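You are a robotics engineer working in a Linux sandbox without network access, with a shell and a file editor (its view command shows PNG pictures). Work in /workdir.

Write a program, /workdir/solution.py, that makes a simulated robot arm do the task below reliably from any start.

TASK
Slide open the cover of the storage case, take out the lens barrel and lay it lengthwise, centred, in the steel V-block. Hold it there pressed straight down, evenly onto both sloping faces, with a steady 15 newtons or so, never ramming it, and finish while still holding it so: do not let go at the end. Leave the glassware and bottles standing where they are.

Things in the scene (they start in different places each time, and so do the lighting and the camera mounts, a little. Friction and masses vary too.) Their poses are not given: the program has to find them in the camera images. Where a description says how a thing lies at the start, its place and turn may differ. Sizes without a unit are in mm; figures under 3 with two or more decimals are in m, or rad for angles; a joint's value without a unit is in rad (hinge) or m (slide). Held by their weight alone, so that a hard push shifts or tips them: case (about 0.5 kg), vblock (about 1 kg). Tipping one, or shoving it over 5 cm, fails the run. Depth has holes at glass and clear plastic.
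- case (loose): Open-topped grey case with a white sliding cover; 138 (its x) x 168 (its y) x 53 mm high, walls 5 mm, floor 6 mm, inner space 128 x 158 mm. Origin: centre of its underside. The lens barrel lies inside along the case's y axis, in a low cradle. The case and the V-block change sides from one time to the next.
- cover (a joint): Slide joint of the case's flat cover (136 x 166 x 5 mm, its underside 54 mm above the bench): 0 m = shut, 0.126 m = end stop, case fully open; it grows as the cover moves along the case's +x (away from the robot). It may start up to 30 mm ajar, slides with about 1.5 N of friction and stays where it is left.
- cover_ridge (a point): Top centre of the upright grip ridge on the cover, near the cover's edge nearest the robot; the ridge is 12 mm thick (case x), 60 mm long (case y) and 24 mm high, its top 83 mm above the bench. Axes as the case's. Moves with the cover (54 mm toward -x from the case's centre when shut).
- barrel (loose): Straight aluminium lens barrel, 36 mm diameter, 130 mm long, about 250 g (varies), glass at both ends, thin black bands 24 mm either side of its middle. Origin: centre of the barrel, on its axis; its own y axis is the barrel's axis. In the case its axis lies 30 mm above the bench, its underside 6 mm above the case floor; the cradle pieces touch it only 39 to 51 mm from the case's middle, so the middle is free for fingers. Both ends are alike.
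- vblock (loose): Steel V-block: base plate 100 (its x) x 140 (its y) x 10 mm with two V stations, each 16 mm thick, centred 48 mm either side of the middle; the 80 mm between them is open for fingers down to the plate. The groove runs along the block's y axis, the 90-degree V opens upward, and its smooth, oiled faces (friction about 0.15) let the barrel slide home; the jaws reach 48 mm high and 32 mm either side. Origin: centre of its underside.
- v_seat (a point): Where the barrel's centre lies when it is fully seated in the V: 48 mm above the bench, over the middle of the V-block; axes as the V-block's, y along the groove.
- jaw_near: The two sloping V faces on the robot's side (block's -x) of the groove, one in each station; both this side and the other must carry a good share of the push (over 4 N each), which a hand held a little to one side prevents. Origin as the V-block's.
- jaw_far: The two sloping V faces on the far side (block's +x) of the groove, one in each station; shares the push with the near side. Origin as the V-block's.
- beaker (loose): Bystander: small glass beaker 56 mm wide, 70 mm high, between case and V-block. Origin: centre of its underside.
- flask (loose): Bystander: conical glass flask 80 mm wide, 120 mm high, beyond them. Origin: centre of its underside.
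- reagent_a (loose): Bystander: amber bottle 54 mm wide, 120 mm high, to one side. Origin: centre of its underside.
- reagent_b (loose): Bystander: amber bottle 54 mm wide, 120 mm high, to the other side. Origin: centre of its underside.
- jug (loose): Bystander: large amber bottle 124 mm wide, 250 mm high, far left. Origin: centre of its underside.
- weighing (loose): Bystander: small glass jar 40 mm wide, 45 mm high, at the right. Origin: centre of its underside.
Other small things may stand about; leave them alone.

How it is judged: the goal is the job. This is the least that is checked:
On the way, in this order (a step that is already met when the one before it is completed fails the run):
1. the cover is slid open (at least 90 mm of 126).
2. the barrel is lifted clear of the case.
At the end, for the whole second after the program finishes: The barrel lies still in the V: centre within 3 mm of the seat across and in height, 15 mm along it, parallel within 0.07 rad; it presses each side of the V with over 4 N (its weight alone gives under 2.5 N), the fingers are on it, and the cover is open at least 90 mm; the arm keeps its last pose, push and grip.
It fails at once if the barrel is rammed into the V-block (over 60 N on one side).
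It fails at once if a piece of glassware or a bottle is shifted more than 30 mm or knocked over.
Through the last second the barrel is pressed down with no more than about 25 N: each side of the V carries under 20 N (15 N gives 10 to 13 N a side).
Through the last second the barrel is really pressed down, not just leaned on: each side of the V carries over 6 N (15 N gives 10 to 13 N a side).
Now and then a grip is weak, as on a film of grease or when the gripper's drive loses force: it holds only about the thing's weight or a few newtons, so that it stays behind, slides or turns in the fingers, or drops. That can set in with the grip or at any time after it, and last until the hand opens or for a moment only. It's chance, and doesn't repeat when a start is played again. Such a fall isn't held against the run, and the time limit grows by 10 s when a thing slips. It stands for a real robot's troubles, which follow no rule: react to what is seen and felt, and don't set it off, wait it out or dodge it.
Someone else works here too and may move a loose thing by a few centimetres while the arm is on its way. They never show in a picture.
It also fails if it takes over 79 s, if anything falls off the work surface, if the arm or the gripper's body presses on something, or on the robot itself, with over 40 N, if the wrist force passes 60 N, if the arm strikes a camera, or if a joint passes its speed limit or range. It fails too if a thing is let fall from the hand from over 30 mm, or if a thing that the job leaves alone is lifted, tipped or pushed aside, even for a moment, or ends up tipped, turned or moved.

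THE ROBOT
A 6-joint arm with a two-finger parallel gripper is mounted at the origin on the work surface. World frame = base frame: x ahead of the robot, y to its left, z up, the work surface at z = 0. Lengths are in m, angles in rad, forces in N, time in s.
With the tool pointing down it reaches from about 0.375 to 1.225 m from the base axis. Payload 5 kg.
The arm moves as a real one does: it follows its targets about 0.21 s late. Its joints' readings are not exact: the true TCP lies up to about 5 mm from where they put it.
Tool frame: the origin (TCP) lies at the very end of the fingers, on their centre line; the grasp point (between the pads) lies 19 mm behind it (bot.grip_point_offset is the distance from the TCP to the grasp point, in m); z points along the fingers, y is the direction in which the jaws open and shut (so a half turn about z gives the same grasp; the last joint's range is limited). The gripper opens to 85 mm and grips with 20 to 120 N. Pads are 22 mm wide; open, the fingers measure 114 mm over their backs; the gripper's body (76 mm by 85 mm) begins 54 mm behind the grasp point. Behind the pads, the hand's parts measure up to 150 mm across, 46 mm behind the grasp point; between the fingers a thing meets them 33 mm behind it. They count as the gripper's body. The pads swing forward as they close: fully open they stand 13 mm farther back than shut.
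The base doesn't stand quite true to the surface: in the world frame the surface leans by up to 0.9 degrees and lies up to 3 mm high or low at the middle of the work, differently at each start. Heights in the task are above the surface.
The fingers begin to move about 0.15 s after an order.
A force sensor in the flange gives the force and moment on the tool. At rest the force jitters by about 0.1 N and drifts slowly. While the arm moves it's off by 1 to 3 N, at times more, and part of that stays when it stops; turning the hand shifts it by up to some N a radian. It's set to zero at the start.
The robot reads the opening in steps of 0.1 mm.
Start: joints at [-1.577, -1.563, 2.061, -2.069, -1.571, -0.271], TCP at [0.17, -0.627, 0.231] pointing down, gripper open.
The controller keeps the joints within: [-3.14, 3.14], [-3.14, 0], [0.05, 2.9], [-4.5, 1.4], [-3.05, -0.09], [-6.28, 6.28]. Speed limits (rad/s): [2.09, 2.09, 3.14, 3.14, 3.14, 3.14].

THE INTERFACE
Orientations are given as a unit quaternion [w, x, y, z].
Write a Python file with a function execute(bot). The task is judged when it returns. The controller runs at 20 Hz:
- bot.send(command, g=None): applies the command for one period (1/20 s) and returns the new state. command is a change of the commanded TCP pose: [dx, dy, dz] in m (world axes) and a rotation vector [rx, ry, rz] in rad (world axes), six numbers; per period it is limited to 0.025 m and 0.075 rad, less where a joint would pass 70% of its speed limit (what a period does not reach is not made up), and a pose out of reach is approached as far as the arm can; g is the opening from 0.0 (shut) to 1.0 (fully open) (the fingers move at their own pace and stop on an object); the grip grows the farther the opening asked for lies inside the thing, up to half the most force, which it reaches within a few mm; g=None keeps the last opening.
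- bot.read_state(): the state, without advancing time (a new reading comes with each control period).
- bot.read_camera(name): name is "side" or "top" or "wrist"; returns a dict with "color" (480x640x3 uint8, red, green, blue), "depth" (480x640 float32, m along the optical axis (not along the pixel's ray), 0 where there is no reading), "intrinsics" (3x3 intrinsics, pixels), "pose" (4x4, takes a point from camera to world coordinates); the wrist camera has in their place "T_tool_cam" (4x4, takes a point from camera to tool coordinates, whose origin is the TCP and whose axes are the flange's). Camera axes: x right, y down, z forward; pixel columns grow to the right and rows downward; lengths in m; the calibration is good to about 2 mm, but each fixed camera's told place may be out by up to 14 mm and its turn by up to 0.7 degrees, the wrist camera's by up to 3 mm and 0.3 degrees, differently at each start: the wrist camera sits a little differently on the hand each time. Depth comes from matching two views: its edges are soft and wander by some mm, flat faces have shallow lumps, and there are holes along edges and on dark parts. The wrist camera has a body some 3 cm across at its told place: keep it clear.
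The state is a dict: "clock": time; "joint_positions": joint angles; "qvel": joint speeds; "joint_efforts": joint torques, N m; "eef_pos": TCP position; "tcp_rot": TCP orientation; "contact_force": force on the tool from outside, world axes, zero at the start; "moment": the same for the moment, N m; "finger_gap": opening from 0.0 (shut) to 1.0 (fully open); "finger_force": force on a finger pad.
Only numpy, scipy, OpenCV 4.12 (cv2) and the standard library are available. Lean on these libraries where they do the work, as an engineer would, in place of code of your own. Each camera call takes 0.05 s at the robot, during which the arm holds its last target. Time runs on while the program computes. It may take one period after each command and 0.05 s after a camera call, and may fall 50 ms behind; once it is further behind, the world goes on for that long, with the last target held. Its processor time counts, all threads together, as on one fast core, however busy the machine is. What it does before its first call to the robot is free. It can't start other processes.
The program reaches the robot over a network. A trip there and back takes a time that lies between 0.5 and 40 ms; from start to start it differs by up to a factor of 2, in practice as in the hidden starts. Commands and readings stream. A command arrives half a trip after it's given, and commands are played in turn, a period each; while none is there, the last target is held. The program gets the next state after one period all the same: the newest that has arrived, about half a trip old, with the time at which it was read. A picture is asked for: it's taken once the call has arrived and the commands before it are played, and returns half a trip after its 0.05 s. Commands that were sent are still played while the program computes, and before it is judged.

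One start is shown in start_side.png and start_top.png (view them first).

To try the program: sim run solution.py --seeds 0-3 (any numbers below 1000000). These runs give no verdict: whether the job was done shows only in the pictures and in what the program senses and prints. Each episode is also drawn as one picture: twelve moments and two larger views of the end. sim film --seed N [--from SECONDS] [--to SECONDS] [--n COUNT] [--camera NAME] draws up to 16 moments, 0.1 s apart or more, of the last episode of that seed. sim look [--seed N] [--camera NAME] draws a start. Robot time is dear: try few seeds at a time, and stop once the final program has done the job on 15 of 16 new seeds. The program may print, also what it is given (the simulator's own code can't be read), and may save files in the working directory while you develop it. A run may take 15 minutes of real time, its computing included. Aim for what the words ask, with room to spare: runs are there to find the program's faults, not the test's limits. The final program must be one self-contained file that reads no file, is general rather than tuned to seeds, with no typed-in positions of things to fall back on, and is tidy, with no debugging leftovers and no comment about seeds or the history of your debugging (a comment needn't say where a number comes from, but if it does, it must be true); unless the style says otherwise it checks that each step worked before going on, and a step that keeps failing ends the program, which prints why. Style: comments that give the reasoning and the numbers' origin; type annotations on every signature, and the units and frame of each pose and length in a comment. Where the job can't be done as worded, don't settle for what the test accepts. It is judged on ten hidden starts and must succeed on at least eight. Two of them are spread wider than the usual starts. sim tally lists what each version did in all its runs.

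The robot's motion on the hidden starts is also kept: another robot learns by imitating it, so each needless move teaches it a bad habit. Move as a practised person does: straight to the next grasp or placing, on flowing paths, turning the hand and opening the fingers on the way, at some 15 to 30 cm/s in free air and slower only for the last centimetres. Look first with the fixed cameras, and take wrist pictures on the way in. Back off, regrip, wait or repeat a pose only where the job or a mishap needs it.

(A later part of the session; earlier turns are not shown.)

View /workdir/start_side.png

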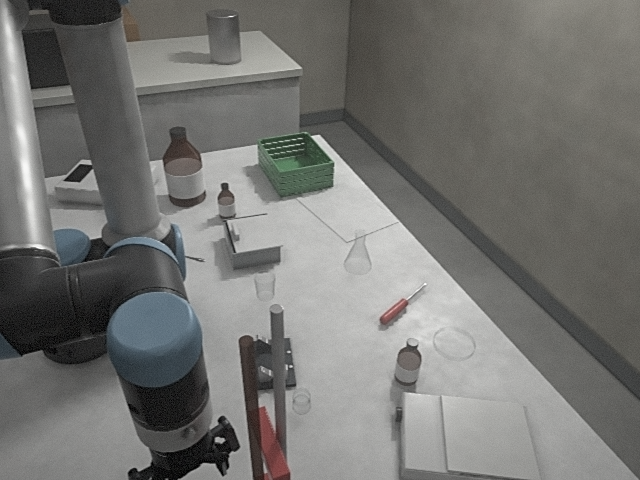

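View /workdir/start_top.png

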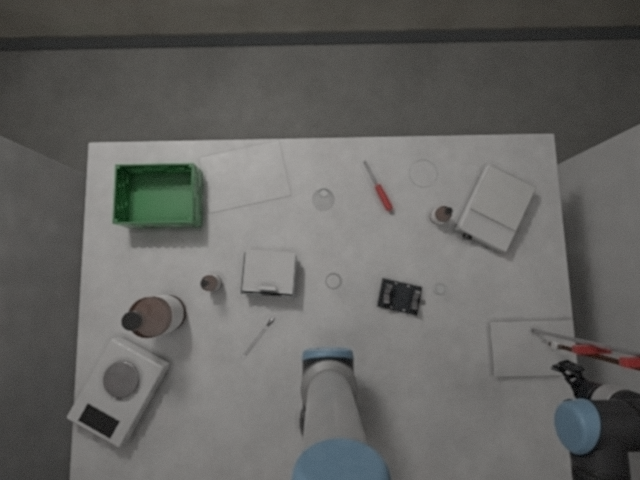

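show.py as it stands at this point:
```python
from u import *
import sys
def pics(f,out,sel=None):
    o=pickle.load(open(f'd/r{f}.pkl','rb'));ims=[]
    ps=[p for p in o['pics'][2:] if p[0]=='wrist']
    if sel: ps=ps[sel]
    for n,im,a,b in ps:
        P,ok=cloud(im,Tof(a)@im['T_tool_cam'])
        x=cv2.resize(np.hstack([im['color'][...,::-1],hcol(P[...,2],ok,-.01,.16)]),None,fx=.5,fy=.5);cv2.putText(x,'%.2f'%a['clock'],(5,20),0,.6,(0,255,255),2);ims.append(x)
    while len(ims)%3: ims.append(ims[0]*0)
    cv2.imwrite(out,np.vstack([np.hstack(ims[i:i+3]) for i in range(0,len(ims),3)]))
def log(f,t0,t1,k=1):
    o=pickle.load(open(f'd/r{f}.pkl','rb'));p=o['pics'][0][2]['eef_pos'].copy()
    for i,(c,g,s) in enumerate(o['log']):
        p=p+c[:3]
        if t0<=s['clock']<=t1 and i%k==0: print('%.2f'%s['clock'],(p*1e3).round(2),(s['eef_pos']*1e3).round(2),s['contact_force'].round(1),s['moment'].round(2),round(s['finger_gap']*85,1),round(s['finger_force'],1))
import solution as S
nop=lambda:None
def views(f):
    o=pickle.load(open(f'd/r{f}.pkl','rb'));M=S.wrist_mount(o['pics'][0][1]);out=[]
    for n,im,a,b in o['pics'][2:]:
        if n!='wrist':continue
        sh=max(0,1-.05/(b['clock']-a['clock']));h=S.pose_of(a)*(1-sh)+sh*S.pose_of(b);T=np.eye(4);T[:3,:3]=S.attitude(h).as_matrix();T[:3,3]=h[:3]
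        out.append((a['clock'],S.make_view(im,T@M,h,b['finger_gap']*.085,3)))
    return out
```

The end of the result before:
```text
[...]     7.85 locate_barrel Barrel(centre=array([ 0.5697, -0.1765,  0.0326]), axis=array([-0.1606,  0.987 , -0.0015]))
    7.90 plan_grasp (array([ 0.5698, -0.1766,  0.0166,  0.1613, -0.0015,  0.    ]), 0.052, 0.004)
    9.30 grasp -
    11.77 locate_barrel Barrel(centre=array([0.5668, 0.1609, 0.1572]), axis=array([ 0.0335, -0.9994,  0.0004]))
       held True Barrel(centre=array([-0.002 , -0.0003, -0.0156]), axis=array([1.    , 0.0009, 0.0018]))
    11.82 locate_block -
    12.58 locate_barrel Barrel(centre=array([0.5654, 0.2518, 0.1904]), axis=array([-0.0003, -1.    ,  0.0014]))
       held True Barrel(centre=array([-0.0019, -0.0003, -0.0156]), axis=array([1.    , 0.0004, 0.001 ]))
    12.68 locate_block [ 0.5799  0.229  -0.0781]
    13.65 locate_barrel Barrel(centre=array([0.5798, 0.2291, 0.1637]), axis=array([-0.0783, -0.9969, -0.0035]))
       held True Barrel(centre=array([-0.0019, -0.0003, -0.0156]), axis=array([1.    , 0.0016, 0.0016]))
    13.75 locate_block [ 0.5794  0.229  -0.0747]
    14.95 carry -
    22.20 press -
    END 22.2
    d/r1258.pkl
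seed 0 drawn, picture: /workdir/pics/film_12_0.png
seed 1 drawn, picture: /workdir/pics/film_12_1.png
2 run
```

```bash
cd /workdir; python3 -c "
from show import *
log(5232,5.3,8.3,1);print();log(1258,4.3,7,1);print();log(1258,8.3,10.3,2);log(1258,14.5,24,3);pics(1258,'a.png')"
```

View /workdir/a.png

```text
5.32 [414.66 219.93  77.93] [414.88 219.81  96.63] [ 3.  -1.2 -1.3] [-0.   -0.1   0.01] 31.9 0.0
5.37 [414.66 219.93  74.65] [414.85 219.87  92.62] [ 2.4 -1.1  0.7] [-0.03 -0.09 -0.  ] 31.9 0.0
5.42 [414.66 219.93  73.37] [414.83 219.9   88.42] [ 2.1 -1.2 -0.8] [-0.03 -0.09 -0.  ] 31.9 0.0
5.47 [414.66 219.93  73.28] [414.79 219.91  84.27] [ 2.1 -1.1 -0.2] [-0.02 -0.1   0.01] 31.9 0.0
5.52 [414.66 219.93  73.28] [414.7  219.91  80.61] [ 2.2 -2.2 -0.1] [-0.05 -0.11  0.01] 31.9 0.0
5.57 [414.66 219.93  73.28] [414.61 219.9   77.84] [ 2.2 -1.8 -0.4] [-0.04 -0.09  0.  ] 31.9 0.0
5.62 [414.66 219.93  73.28] [414.56 219.89  76.01] [ 1.9 -1.  -0.2] [-0.03 -0.08  0.  ] 31.9 0.0
5.67 [414.66 219.93  73.28] [414.57 219.9   74.9 ] [ 3.  -1.4  0. ] [-0.03 -0.11  0.  ] 31.9 0.0
5.72 [414.66 219.93  73.28] [414.59 219.91  74.22] [ 3.  -1.7 -0.6] [-0.05 -0.11  0.01] 31.9 0.0
5.77 [414.66 219.93  73.28] [414.61 219.91  73.81] [ 2.8 -1.5 -0.4] [-0.03 -0.1   0.01] 31.9 0.0
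5.82 [414.66 219.93  73.28] [414.63 219.92  73.59] [ 2.9 -1.1 -0.3] [-0.04 -0.11  0.01] 29.6 0.0
5.87 [414.66 219.93  73.28] [414.64 219.92  73.46] [ 2.8 -1.2 -0.1] [-0.02 -0.11  0.01] 22.4 0.0
5.92 [414.66 219.93  73.28] [414.65 219.92  73.38] [ 3.  -1.3 -0.3] [-0.03 -0.1   0.  ] 15.0 0.0
5.97 [414.66 219.93  73.28] [414.82 219.92  73.48] [ 1.7 -3.6  7.3] [-0.56  0.36 -0.06] 10.5 59.0
6.02 [414.66 219.93  73.28] [414.87 219.9   73.5 ] [ 0.7 -2.5  6. ] [-0.41  0.46 -0.05] 10.5 58.7
6.07 [414.66 219.93  73.26] [414.87 219.9   73.49] [ 0.6 -2.7  6.5] [-0.45  0.51 -0.05] 10.5 58.8
6.12 [414.85 219.85  73.24] [414.88 219.9   73.49] [ 0.6 -2.8  6.1] [-0.44  0.51 -0.06] 10.5 58.8
6.17 [416.12 219.39  73.23] [414.88 219.9   73.49] [ 0.3 -2.7  6.5] [-0.46  0.52 -0.06] 10.5 58.8
6.22 [419.18 218.26  73.23] [414.93 219.87  73.49] [ 0.4 -3.2  6.7] [-0.5   0.56 -0.05] 10.5 58.9
6.27 [424.19 216.41  73.24] [415.17 219.76  73.48] [-0.3 -3.7  7.1] [-0.62  0.67 -0.04] 10.5 59.0
6.32 [430.67 214.03  73.26] [415.95 219.47  73.47] [-0.9 -3.4  8.2] [-0.65  0.74 -0.06] 10.5 59.0
6.37 [437.69 211.44  73.29] [417.71 218.83  73.47] [-1.  -3.6  7.9] [-0.67  0.8  -0.08] 10.5 59.0
6.42 [444.73 208.85  73.32] [420.7  217.73  73.41] [-2.1 -2.4  5.9] [-0.45  0.77 -0.09] 10.5 58.9
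6.47 [451.77 206.26  73.33] [424.93 216.2   73.42] [-1.7 -2.4  5.2] [-0.35  0.72 -0.07] 10.5 58.7
6.52 [458.81 203.67  73.35] [430.17 214.3   73.42] [-1.4 -2.5  2.9] [-0.21  0.62 -0.06] 10.5 58.5
6.57 [465.84 201.08  73.34] [436.1  212.15  73.41] [-1.1 -2.   1.7] [-0.03  0.56 -0.05] 10.5 58.5
6.62 [472.88 198.48  73.34] [442.46 209.83  73.4 ] [-0.2  0.   1.3] [ 0.13  0.48 -0.01] 10.5 58.5
6.67 [485.13 193.98  73.35] [449.08 207.41  73.39] [ 1.3 -0.3  0.3] [0.17 0.43 0.01] 10.5 58.5
6.80 [497.37 189.47  73.36] [468.47 200.28  73.36] [ 1.1 -1.  -3.2] [0.1  0.19 0.01] 10.5 58.5
6.85 [504.41 186.87  73.32] [474.63 197.97  73.33] [ 2.8 -1.  -2.1] [0.04 0.07 0.01] 10.3 58.5
6.90 [511.45 184.28  73.29] [480.31 195.84  73.28] [-0.5 -0.8  2.6] [0.13 0.4  0.01] 10.3 58.9
6.95 [518.34 181.75  73.29] [486.91 193.42  73.28] [-0.1 -0.9 -0.7] [ 0.11  0.35 -0.02] 10.3 58.7
7.00 [524.22 179.58  73.26] [493.88 190.86  73.26] [ 0.7 -0.5 -2.1] [ 0.11  0.3  -0.01] 10.3 58.6
7.05 [528.35 178.06  73.21] [500.92 188.26  73.25] [ 1.2 -1.5 -1.8] [ 0.07  0.17 -0.  ] 10.3 58.5
7.10 [530.51 177.26  73.15] [507.79 185.72  73.22] [ 1.8 -0.2 -2. ] [ 0.05  0.09 -0.  ] 10.3 58.5
7.15 [531.16 177.02  73.09] [514.15 183.36  73.2 ] [ 2.3 -1.  -1.6] [-0.    0.03 -0.  ] 10.3 58.5
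7.20 [531.19 177.01  73.02] [519.58 181.35  73.18] [ 2.6 -0.5 -2.8] [ 0.02 -0.04  0.01] 10.3 58.5
7.25 [531.19 177.01  72.95] [523.74 179.8   73.22] [ 2.  -1.3 -2.2] [ 0.01  0.09 -0.  ] 10.3 58.7
7.30 [531.19 177.01  72.88] [526.65 178.73  73.18] [ 1.8 -1.7  0.8] [ 0.02  0.2  -0.01] 10.3 59.0
7.35 [531.19 177.01  72.83] [528.52 178.05  73.15] [ 1.7 -1.2  2.9] [ 0.04  0.29 -0.  ] 10.3 59.2
7.40 [531.19 177.01  72.79] [529.68 177.63  73.13] [ 1.1 -1.5  4. ] [-0.03  0.33  0.  ] 10.3 59.4
7.45 [531.19 177.01  72.76] [530.39 177.37  73.12] [ 1.2 -1.9  4.3] [-0.1   0.37 -0.01] 10.3 59.5
7.50 [531.19 177.01  72.76] [530.83 177.21  73.1 ] [ 1.3 -2.   5.3] [-0.16  0.39 -0.01] 10.3 59.6
7.55 [531.19 177.01  72.76] [531.1  177.12  73.09] [ 1.2 -1.7  6. ] [-0.2   0.41 -0.  ] 10.3 59.7
7.60 [531.19 177.01  72.76] [531.27 177.06  73.09] [ 1.2 -1.9  6.1] [-0.25  0.43 -0.01] 10.3 59.7
7.65 [531.19 177.01  72.76] [531.28 177.03  73.  ] [ 2.9 -1.5 -1.2] [-0.05 -0.11  0.01] 12.8 0.0
7.70 [531.19 177.01  72.76] [531.16 177.03  72.83] [ 3.  -1.1 -0.4] [-0.01 -0.1   0.01] 20.0 0.0
7.75 [531.19 177.01  72.88] [531.16 177.03  72.79] [ 3.  -1.  -0.6] [-0.01 -0.12  0.01] 27.4 0.0
7.80 [531.19 177.01  73.71] [531.17 177.02  72.77] [ 3.4 -0.8 -0.5] [-0.02 -0.11  0.01] 34.8 0.0
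7.85 [531.19 177.01  75.88] [531.17 177.02  72.78] [ 3.2 -1.  -0.6] [-0.02 -0.12  0.01] 42.3 0.0
7.90 [531.18 177.02  79.87] [531.15 177.01  72.92] [ 3.1 -0.7 -0.7] [-0.02 -0.11  0.01] 49.7 0.0
7.95 [531.15 177.03  85.94] [531.11 177.01  73.43] [ 3.  -0.9 -0.9] [-0.02 -0.12 -0.  ] 51.9 0.0
8.00 [531.02 177.08  94.14] [531.06 177.    74.7 ] [ 2.4 -1.2 -1. ] [-0.03 -0.11  0.01] 52.0 0.0
8.05 [530.5  177.27 104.24] [531.   177.    77.11] [ 3.  -0.5 -1.8] [-0.02 -0.11  0.01] 52.0 0.0
8.10 [528.64 177.95 115.66] [530.94 177.01  81.01] [ 3.1 -0.7 -1.2] [-0.02 -0.1   0.  ] 52.0 0.0
8.15 [522.5  180.21 126.1 ] [530.84 177.09  86.62] [ 1.9 -1.9 -1.6] [-0.04 -0.1  -0.  ] 52.0 0.0
8.20 [511.63 184.21 131.09] [530.5  177.23  93.98] [ 2.3 -1.2 -0.9] [-0.07 -0.17  0.01] 52.0 0.0
8.25 [500.28 188.4  132.68] [529.26 177.76 102.73] [ 3.8 -2.8 -0.5] [-0.11 -0.26  0.  ] 52.0 0.0
8.30 [489.92 192.21 133.18] [526.04 179.08 111.66] [ 4.9 -2.3  0.4] [-0.12 -0.32  0.01] 52.0 0.0

4.33 [ 539.79 -184.03   67.88] [ 539.69 -183.97   70.37] [-0.6  0.4  0. ] [-0.   -0.   -0.01] 31.9 0.0
4.38 [ 539.79 -184.03   67.88] [ 539.7  -183.97   69.32] [-0.7  0.8 -0.4] [ 0.   -0.01 -0.02] 31.9 0.0
4.43 [ 539.79 -184.03   67.88] [ 539.72 -183.99   68.71] [-0.6  0.1 -0.3] [ 0.   -0.02 -0.02] 31.9 0.0
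4.48 [ 539.79 -184.03   67.88] [ 539.75 -184.     68.36] [-0.6 -0.  -0.2] [ 0.   -0.01 -0.01] 31.9 0.0
4.53 [ 539.79 -184.03   67.88] [ 539.76 -184.01   68.15] [-0.5  0.  -0.6] [ 0.   -0.02 -0.  ] 28.4 0.0
4.58 [ 539.79 -184.03   67.88] [ 539.77 -184.02   68.03] [-0.4  0.  -0.2] [ 0.01 -0.01 -0.01] 21.3 0.0
4.63 [ 539.79 -184.03   67.88] [ 539.78 -184.02   67.97] [-0.3  0.2 -0.4] [ 0.01 -0.01 -0.01] 13.7 0.0
4.68 [ 539.79 -184.03   67.88] [ 539.92 -184.08   68.09] [-2.2  3.   6. ] [ 0.68  0.71 -0.03] 10.6 58.9
4.73 [ 539.79 -184.03   67.88] [ 539.91 -184.07   68.08] [-2.1  2.2  5.8] [ 0.58  0.65 -0.04] 10.6 58.8
4.78 [ 539.79 -184.03   67.86] [ 539.91 -184.07   68.08] [-2.1  2.6  5.9] [ 0.58  0.69 -0.04] 10.6 58.9
4.83 [ 539.99 -183.99   67.84] [ 539.91 -184.07   68.08] [-2.3  2.4  6.3] [ 0.6   0.71 -0.04] 10.6 58.9
4.88 [ 541.33 -183.78   67.82] [ 539.92 -184.07   68.08] [-2.4  2.4  6.1] [ 0.61  0.72 -0.05] 10.6 58.9
4.93 [ 544.55 -183.26   67.77] [ 539.97 -184.06   68.07] [-2.7  2.5  6.7] [ 0.62  0.75 -0.05] 10.6 58.9
4.98 [ 549.83 -182.41   67.71] [ 540.29 -184.01   68.06] [-3.2  1.5  7.4] [ 0.6   0.8  -0.04] 10.6 58.9
5.03 [ 556.64 -181.32   67.65] [ 541.28 -183.85   68.05] [-3.1  2.2  8.1] [ 0.61  0.86 -0.02] 10.6 59.0
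5.08 [ 564.03 -180.13   67.58] [ 543.36 -183.51   68.03] [-3.9  3.2  7.9] [ 0.68  0.9  -0.04] 10.6 59.1
5.13 [ 571.43 -178.95   67.51] [ 546.76 -182.94   67.98] [-2.6  3.5  8.4] [ 0.84  0.96 -0.02] 10.6 59.1
5.18 [ 584.32 -176.88   67.39] [ 551.43 -182.17   67.85] [-3.5  3.1  7.2] [ 0.78  0.95 -0.03] 10.6 59.0
5.30 [ 597.2  -174.81   67.27] [ 566.73 -179.82   67.72] [-2.3  1.   2.7] [ 0.36  0.7  -0.01] 10.6 58.5
5.35 [ 604.61 -173.62   67.17] [ 573.16 -178.86   67.64] [-3.  -0.1  3.1] [ 0.3   0.81 -0.01] 10.6 58.6
5.40 [ 612.01 -172.43   67.07] [ 579.72 -177.77   67.55] [-3.3  0.9  3.9] [ 0.45  0.9  -0.01] 10.6 58.7
5.45 [ 619.42 -171.24   66.97] [ 587.06 -176.57   67.47] [-2.8  1.5  3. ] [ 0.46  0.85 -0.02] 10.6 58.6
5.50 [ 626.61 -170.09   66.87] [ 594.6  -175.38   67.39] [-2.8  0.9  2.8] [ 0.42  0.83 -0.04] 10.6 58.6
5.55 [ 632.66 -169.11   66.79] [ 602.15 -174.18   67.3 ] [-1.8  1.5  3.3] [ 0.45  0.81 -0.04] 10.6 58.6
5.60 [ 636.81 -168.45   66.72] [ 609.62 -172.99   67.21] [-3.5  3.   2.5] [ 0.47  0.81 -0.07] 10.6 58.6
5.65 [ 638.91 -168.11   66.66] [ 616.79 -171.84   67.12] [-1.7  2.2  1.8] [ 0.49  0.76 -0.07] 10.6 58.6
5.70 [ 639.49 -168.02   66.61] [ 623.27 -170.78   67.04] [-2.3  1.6  3. ] [ 0.53  0.71 -0.07] 10.6 58.6
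5.75 [ 639.51 -168.02   66.58] [ 628.66 -169.91   67.04] [-1.2  3.6  4.9] [ 0.69  0.68 -0.06] 10.6 58.8
5.80 [ 639.51 -168.02   66.56] [ 632.7  -169.23   66.98] [-1.3  2.5  5.5] [ 0.73  0.67 -0.07] 10.6 58.9
5.85 [ 639.51 -168.02   66.54] [ 635.43 -168.77   66.93] [-2.   2.5  6.2] [ 0.7   0.67 -0.07] 10.6 59.0
5.90 [ 639.51 -168.02   66.53] [ 637.16 -168.49   66.91] [-2.4  3.2  6.8] [ 0.69  0.69 -0.06] 10.6 59.1
5.95 [ 639.51 -168.02   66.52] [ 638.23 -168.32   66.9 ] [-2.7  2.9  7. ] [ 0.61  0.68 -0.06] 10.6 59.1
6.00 [ 639.51 -168.02   66.52] [ 638.86 -168.22   66.9 ] [-3.4  2.1  7.7] [ 0.62  0.7  -0.05] 10.6 59.1
6.05 [ 639.51 -168.02   66.52] [ 639.23 -168.16   66.89] [-2.4  2.5  7.9] [ 0.63  0.7  -0.04] 10.6 59.2
6.10 [ 639.51 -168.02   66.52] [ 639.45 -168.12   66.88] [-2.6  2.7  8.1] [ 0.64  0.72 -0.05] 10.6 59.2
6.15 [ 639.51 -168.02   66.52] [ 639.47 -168.06   66.74] [-1.   0.3 -0.3] [-0.01  0.02 -0.02] 14.1 0.0
6.20 [ 639.51 -168.02   66.64] [ 639.44 -168.03   66.59] [-1.1  0.6  0.1] [ 0.01  0.   -0.01] 21.3 0.0
6.25 [ 639.51 -168.02   67.47] [ 639.45 -168.02   66.55] [-1.   0.5  0.1] [ 0.01  0.   -0.02] 28.8 0.0
6.30 [ 639.5  -168.02   69.64] [ 639.47 -168.01   66.55] [-1.   0.3 -0.1] [ 0.01 -0.   -0.02] 36.2 0.0
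6.35 [ 639.5  -168.02   73.63] [ 639.45 -168.     66.72] [-1.3  0.1 -0.6] [ 0.01  0.01 -0.02] 43.6 0.0
6.40 [ 639.47 -168.02   79.7 ] [ 639.41 -167.98   67.32] [-1.2  0.5 -0. ] [ 0.   -0.   -0.02] 50.7 0.0
6.45 [ 639.33 -168.04   87.9 ] [ 639.37 -167.96   68.75] [-0.2  0.4 -1.1] [ 0.01  0.   -0.  ] 51.9 0.0
6.50 [ 638.78 -168.13   98.  ] [ 639.31 -167.94   71.38] [ 0.4 -0.5 -1.4] [ 0.01 -0.02  0.  ] 52.0 0.0
6.55 [ 636.8  -168.45  109.42] [ 639.24 -167.96   75.55] [ 0.3  1.5 -1. ] [ 0.02 -0.02  0.01] 52.0 0.0
6.60 [ 630.3  -169.49  119.82] [ 639.09 -168.03   81.45] [ 0.3  0.3 -2. ] [ 0.02 -0.05  0.  ] 52.0 0.0
6.65 [ 618.84 -171.33  124.76] [ 638.59 -168.15   89.09] [ 0.7  0.2 -1. ] [ 0.03 -0.11 -0.01] 52.0 0.0
6.70 [ 606.9  -173.25  126.33] [ 636.91 -168.56   97.99] [-0.3 -1.6  0.5] [ 0.04 -0.21 -0.01] 52.0 0.0
6.75 [ 596.02 -175.    126.83] [ 632.96 -169.43  106.81] [2.1 0.3 1.1] [ 0.04 -0.24 -0.01] 52.0 0.0
6.80 [ 586.8  -176.48  126.98] [ 626.35 -170.63  113.99] [ 1.1  1.1 -0.4] [ 0.03 -0.16  0.02] 52.0 0.0
6.85 [ 579.59 -177.64  127.02] [ 617.94 -172.09  119.16] [0.4 1.  0.2] [ 0.02 -0.07  0.  ] 52.0 0.0
6.90 [ 574.49 -178.45  127.03] [ 608.67 -173.56  122.47] [ 0.3 -0.  -0.2] [0.01 0.01 0.  ] 52.0 0.0
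6.95 [ 571.37 -178.96  127.03] [ 599.57 -174.94  124.46] [-1.9  0.7  1.1] [-0.01  0.08 -0.  ] 52.0 0.0
7.00 [ 569.86 -179.2   127.03] [ 591.39 -176.14  125.61] [-0.5 -0.3  0.4] [-0.03  0.1   0.02] 52.0 0.0

8.35 [ 569.74 -176.5    61.26] [ 570.   -176.65   89.42] [-1.1 -0.1  0.8] [ 0.01 -0.   -0.02] 52.0 0.0
8.45 [ 569.75 -176.52   46.26] [ 570.01 -176.67   76.97] [ 0.7  0.5 -0.1] [ 0.01 -0.01 -0.01] 52.0 0.0
8.55 [ 569.75 -176.55   31.35] [ 569.99 -176.67   62.82] [-0.5  0.7  0.8] [-0.01 -0.01 -0.  ] 52.0 0.0
8.65 [ 569.75 -176.56   20.15] [ 569.99 -176.68   48.13] [-0.3  0.  -0. ] [ 0.   -0.01  0.  ] 52.0 0.0
8.75 [ 569.75 -176.57   16.66] [ 569.88 -176.64   34.2 ] [ 0.4  0.4 -0.3] [-0.01 -0.02  0.  ] 52.0 0.0
8.85 [ 569.75 -176.57   16.6 ] [ 569.68 -176.54   24.17] [ 0.  -0.1 -0.1] [-0.    0.   -0.01] 52.0 0.0
8.95 [ 569.75 -176.57   16.6 ] [ 569.62 -176.5    19.29] [-0.4  0.3 -0.8] [ 0.02 -0.    0.  ] 52.0 0.0
9.05 [ 569.75 -176.57   16.6 ] [ 569.67 -176.53   17.49] [ 0.3  0.2 -0.4] [ 0.02 -0.02  0.01] 52.0 0.0
9.15 [ 569.75 -176.57   16.6 ] [ 569.72 -176.55   16.89] [ 0.4 -0.2  0.2] [-0.   -0.01  0.01] 48.5 0.0
9.25 [ 569.75 -176.57   16.6 ] [ 569.77 -176.57   16.72] [-2.9  6.2 18.8] [ 1.59  1.02 -0.03] 34.3 54.2
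9.35 [ 569.75 -176.57   16.72] [ 570.02 -176.68   16.92] [-1.7  2.1  7.7] [ 0.55  0.39 -0.04] 34.2 58.9
9.45 [ 569.75 -176.57   19.64] [ 570.02 -176.68   16.94] [-1.2  1.8  6.6] [ 0.47  0.24 -0.02] 34.2 59.0
9.55 [ 569.75 -176.57   29.5 ] [ 569.68 -176.51   17.43] [-0.1  0.8 -3.2] [ 0.01  0.01 -0.01] 34.1 59.9
9.65 [ 569.75 -176.57   47.67] [ 569.41 -176.36   21.23] [ 0.3 -0.2 -3.6] [ 0.01 -0.01  0.01] 34.1 59.9
9.75 [ 569.75 -176.57   72.08] [ 569.38 -176.36   31.14] [-0.6  0.5 -3.1] [-0.01  0.01 -0.01] 34.1 59.9
9.85 [ 569.75 -176.57   98.05] [ 569.56 -176.47   48.01] [-0.3 -0.2 -3.4] [-0.   -0.01  0.  ] 34.1 59.9
9.95 [ 569.75 -176.57  120.26] [ 569.87 -176.67   70.15] [ 0.1 -0.1 -4.2] [ 0.01 -0.01 -0.  ] 34.1 59.9
10.05 [ 569.74 -175.7   134.96] [ 570.14 -176.82   93.83] [ 1.9  0.7 -1.2] [-0.   -0.01  0.01] 34.1 59.9
10.15 [ 569.68 -169.98  141.49] [ 570.25 -176.62  114.68] [ 0.5 -0.3 -0.5] [-0.05 -0.01  0.  ] 34.1 59.9
10.25 [ 569.53 -156.37  142.6 ] [ 570.17 -174.65  129.49] [-0.  -0.7 -1.3] [-0.13 -0.    0.  ] 34.1 59.9
14.60 [579.   227.17  39.16] [578.87 227.13  54.83] [-0.1  0.5 -3.1] [-0.01 -0.   -0.01] 34.1 59.9
14.75 [579.   227.17  38.86] [578.69 227.12  43.63] [-0.4 -0.6 -3.6] [-0.01 -0.   -0.01] 34.1 59.9
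14.90 [579.   227.17  38.86] [578.68 227.13  39.66] [-1.1  0.4 -2.9] [-0.01 -0.01 -0.02] 34.1 59.9
15.05 [579.   227.17  38.86] [578.75 227.15  38.86] [-1.4  0.2 -2.6] [-0.01 -0.   -0.02] 34.1 59.9
15.20 [579.   227.17  38.86] [578.78 227.16  38.71] [-1.  -0.5 -2.5] [-0.01 -0.   -0.02] 34.1 59.9
15.35 [579.   227.17  38.47] [578.78 227.16  38.66] [-1.  -0.3 -2.3] [-0.01  0.   -0.02] 34.1 59.9
15.50 [579.   227.17  38.08] [578.79 227.16  38.41] [-0.9 -0.6 -2.6] [-0.01 -0.   -0.01] 34.1 59.9
15.65 [579.   227.17  37.68] [578.79 227.16  38.05] [-1.2 -0.6 -2.9] [-0.   -0.   -0.02] 34.1 59.9
15.80 [579.   227.17  37.28] [578.79 227.16  37.66] [-1.2 -0.3 -3. ] [-0.   -0.   -0.03] 34.1 59.9
15.95 [579.   227.17  36.88] [578.79 227.16  37.27] [-1.6 -0.4 -2.8] [ 0.   -0.   -0.03] 34.1 59.9
16.10 [578.98 227.17  36.49] [578.78 227.16  36.87] [-1.6 -0.6 -2.3] [-0.01  0.01 -0.03] 34.1 59.9
16.25 [578.97 227.18  36.09] [578.77 227.16  36.47] [-1.8 -0.5 -2.5] [-0.   -0.   -0.03] 34.1 59.9
16.40 [578.96 227.18  35.7 ] [578.76 227.16  36.07] [-1.5 -0.7 -2.5] [-0.   -0.   -0.02] 34.1 59.9
16.55 [578.95 227.18  35.31] [578.75 227.16  35.68] [-1.9 -0.2 -2.5] [-0.01  0.01 -0.03] 34.1 59.9
16.70 [578.94 227.18  34.92] [578.74 227.16  35.29] [-2.  -0.3 -2.2] [-0.01  0.01 -0.01] 34.1 59.9
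16.85 [578.93 227.18  34.54] [578.81 227.16  34.95] [-1.2 -0.3 -1.3] [-0.02 -0.14 -0.03] 34.1 59.9
17.00 [578.92 227.18  34.21] [578.95 227.19  34.73] [-2.3 -0.   3. ] [ 0.02  0.2  -0.18] 34.1 60.4
17.15 [578.87 227.18  33.99] [579.07 227.21  34.58] [-5.6 -0.6 10.4] [-0.16  1.19 -0.14] 34.1 61.2
17.30 [578.75 227.19  33.92] [579.19 227.23  34.52] [-7.4 -0.8 14.2] [-0.26  1.57 -0.09] 34.1 61.6
17.45 [578.62 227.2   33.91] [579.2  227.23  34.5 ] [-7.1 -1.  15.5] [-0.34  1.57 -0.08] 34.1 61.7
17.60 [578.5  227.21  33.91] [579.17 227.24  34.51] [-5.3 -1.3 14. ] [-0.33  1.11 -0.07] 34.1 61.6
17.75 [578.42 227.22  33.87] [579.14 227.24  34.52] [-3.4 -1.2 12.3] [-0.26  0.64 -0.08] 34.1 61.4
17.90 [578.37 227.22  33.81] [579.13 227.24  34.52] [-2.9 -0.8 11.6] [-0.28  0.42 -0.09] 34.1 61.4
18.05 [578.33 227.22  33.74] [579.12 227.24  34.5 ] [-3.1 -1.  13. ] [-0.32  0.48 -0.09] 34.1 61.4
18.20 [578.29 227.23  33.7 ] [579.12 227.24  34.49] [-3.4 -1.2 14. ] [-0.36  0.58 -0.09] 34.1 61.5
18.35 [578.24 227.23  33.69] [579.11 227.24  34.48] [-3.2 -1.5 14.5] [-0.38  0.59 -0.09] 34.1 61.6
18.50 [578.19 227.23  33.68] [579.11 227.24  34.48] [-3.2 -1.5 14.5] [-0.4   0.48 -0.09] 34.1 61.6
18.65 [578.15 227.24  33.66] [579.1  227.25  34.48] [-2.7 -1.3 14. ] [-0.4   0.36 -0.1 ] 34.1 61.6
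18.80 [578.13 227.24  33.64] [579.09 227.24  34.48] [-2.2 -1.6 13.6] [-0.41  0.24 -0.09] 34.1 61.5
18.95 [578.11 227.24  33.61] [579.08 227.25  34.47] [-1.9 -1.5 13.7] [-0.41  0.22 -0.08] 34.1 61.6
19.10 [578.09 227.24  33.59] [579.09 227.25  34.47] [-2.1 -1.4 14.3] [-0.43  0.24 -0.09] 34.1 61.6
19.25 [578.07 227.24  33.58] [579.08 227.25  34.46] [-2.2 -2.  15.1] [-0.45  0.26 -0.08] 34.1 61.6
19.40 [578.05 227.24  33.58] [579.08 227.25  34.46] [-2.  -1.8 14.6] [-0.44  0.23 -0.09] 34.1 61.6
19.55 [578.03 227.24  33.57] [579.08 227.25  34.46] [-1.8 -1.6 14.5] [-0.44  0.15 -0.09] 34.1 61.6
19.70 [578.02 227.25  33.56] [579.07 227.25  34.46] [-1.6 -2.  14.4] [-0.45  0.11 -0.09] 34.1 61.6
19.85 [578.01 227.25  33.55] [579.07 227.25  34.46] [-1.7 -1.9 14.6] [-0.46  0.09 -0.08] 34.1 61.6
20.00 [578.   227.25  33.54] [579.07 227.25  34.46] [-1.7 -1.6 14.5] [-0.46  0.1  -0.09] 34.1 61.6
20.15 [577.99 227.25  33.53] [579.07 227.25  34.46] [-1.9 -2.1 14.6] [-0.45  0.11 -0.08] 34.1 61.6
20.30 [577.98 227.25  33.53] [579.07 227.25  34.46] [-1.8 -1.9 14.5] [-0.47  0.1  -0.09] 34.1 61.6
20.45 [577.97 227.25  33.52] [579.07 227.25  34.45] [-1.5 -1.9 14.6] [-0.47  0.08 -0.08] 34.1 61.6
20.60 [577.96 227.25  33.51] [579.06 227.25  34.45] [-1.8 -1.7 14.7] [-0.47  0.07 -0.08] 34.1 61.6
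20.75 [577.96 227.25  33.51] [579.06 227.25  34.45] [-1.5 -2.2 14.7] [-0.47  0.06 -0.09] 34.1 61.7
20.90 [577.95 227.25  33.51] [579.06 227.25  34.45] [-1.4 -2.4 14.9] [-0.49  0.04 -0.08] 34.1 61.7
21.05 [577.95 227.25  33.5 ] [579.06 227.25  34.45] [-1.5 -2.1 15. ] [-0.47  0.04 -0.09] 34.1 61.7
21.20 [577.94 227.25  33.5 ] [579.06 227.25  34.45] [-1.4 -2.  15. ] [-0.48  0.03 -0.08] 34.1 61.7
21.35 [577.94 227.25  33.5 ] [579.06 227.25  34.45] [-1.5 -2.  14.8] [-0.48  0.01 -0.09] 34.1 61.7
21.50 [577.94 227.25  33.5 ] [579.06 227.25  34.45] [-1.6 -2.2 15.2] [-0.48  0.01 -0.09] 34.1 61.7
21.65 [577.93 227.25  33.5 ] [579.06 227.25  34.45] [-1.5 -1.9 14.9] [-0.48  0.01 -0.08] 34.1 61.7
21.80 [577.93 227.25  33.5 ] [579.06 227.25  34.45] [-1.4 -2.1 15.1] [-0.48 -0.01 -0.08] 34.1 61.7
21.95 [577.93 227.25  33.5 ] [579.06 227.25  34.45] [-1.1 -2.1 14.7] [-0.49 -0.01 -0.08] 34.1 61.6
22.10 [577.93 227.25  33.5 ] [579.06 227.25  34.45] [-1.2 -2.1 14.9] [-0.49 -0.01 -0.09] 34.1 61.6
22.25 [577.93 227.25  33.5 ] [579.06 227.25  34.45] [-1.3 -2.  14.9] [-0.49  0.   -0.08] 34.1 61.6
22.40 [577.93 227.25  33.5 ] [579.06 227.25  34.45] [-1.6 -2.  15. ] [-0.49  0.01 -0.09] 34.1 61.6
22.55 [577.93 227.25  33.5 ] [579.06 227.25  34.45] [-1.4 -2.2 15. ] [-0.48  0.01 -0.08] 34.1 61.6
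22.70 [577.93 227.25  33.5 ] [579.06 227.25  34.45] [-1.5 -2.3 15. ] [-0.48  0.01 -0.09] 34.1 61.6
22.85 [577.93 227.25  33.5 ] [579.06 227.25  34.45] [-1.2 -2.4 14.8] [-0.48  0.   -0.09] 34.1 61.6
23.00 [577.93 227.25  33.5 ] [579.06 227.25  34.45] [-1.5 -2.3 15. ] [-0.5   0.01 -0.08] 34.1 61.6
23.15 [577.93 227.25  33.5 ] [579.06 227.25  34.45] [-1.7 -2.2 15.3] [-0.48  0.01 -0.08] 34.1 61.6
```

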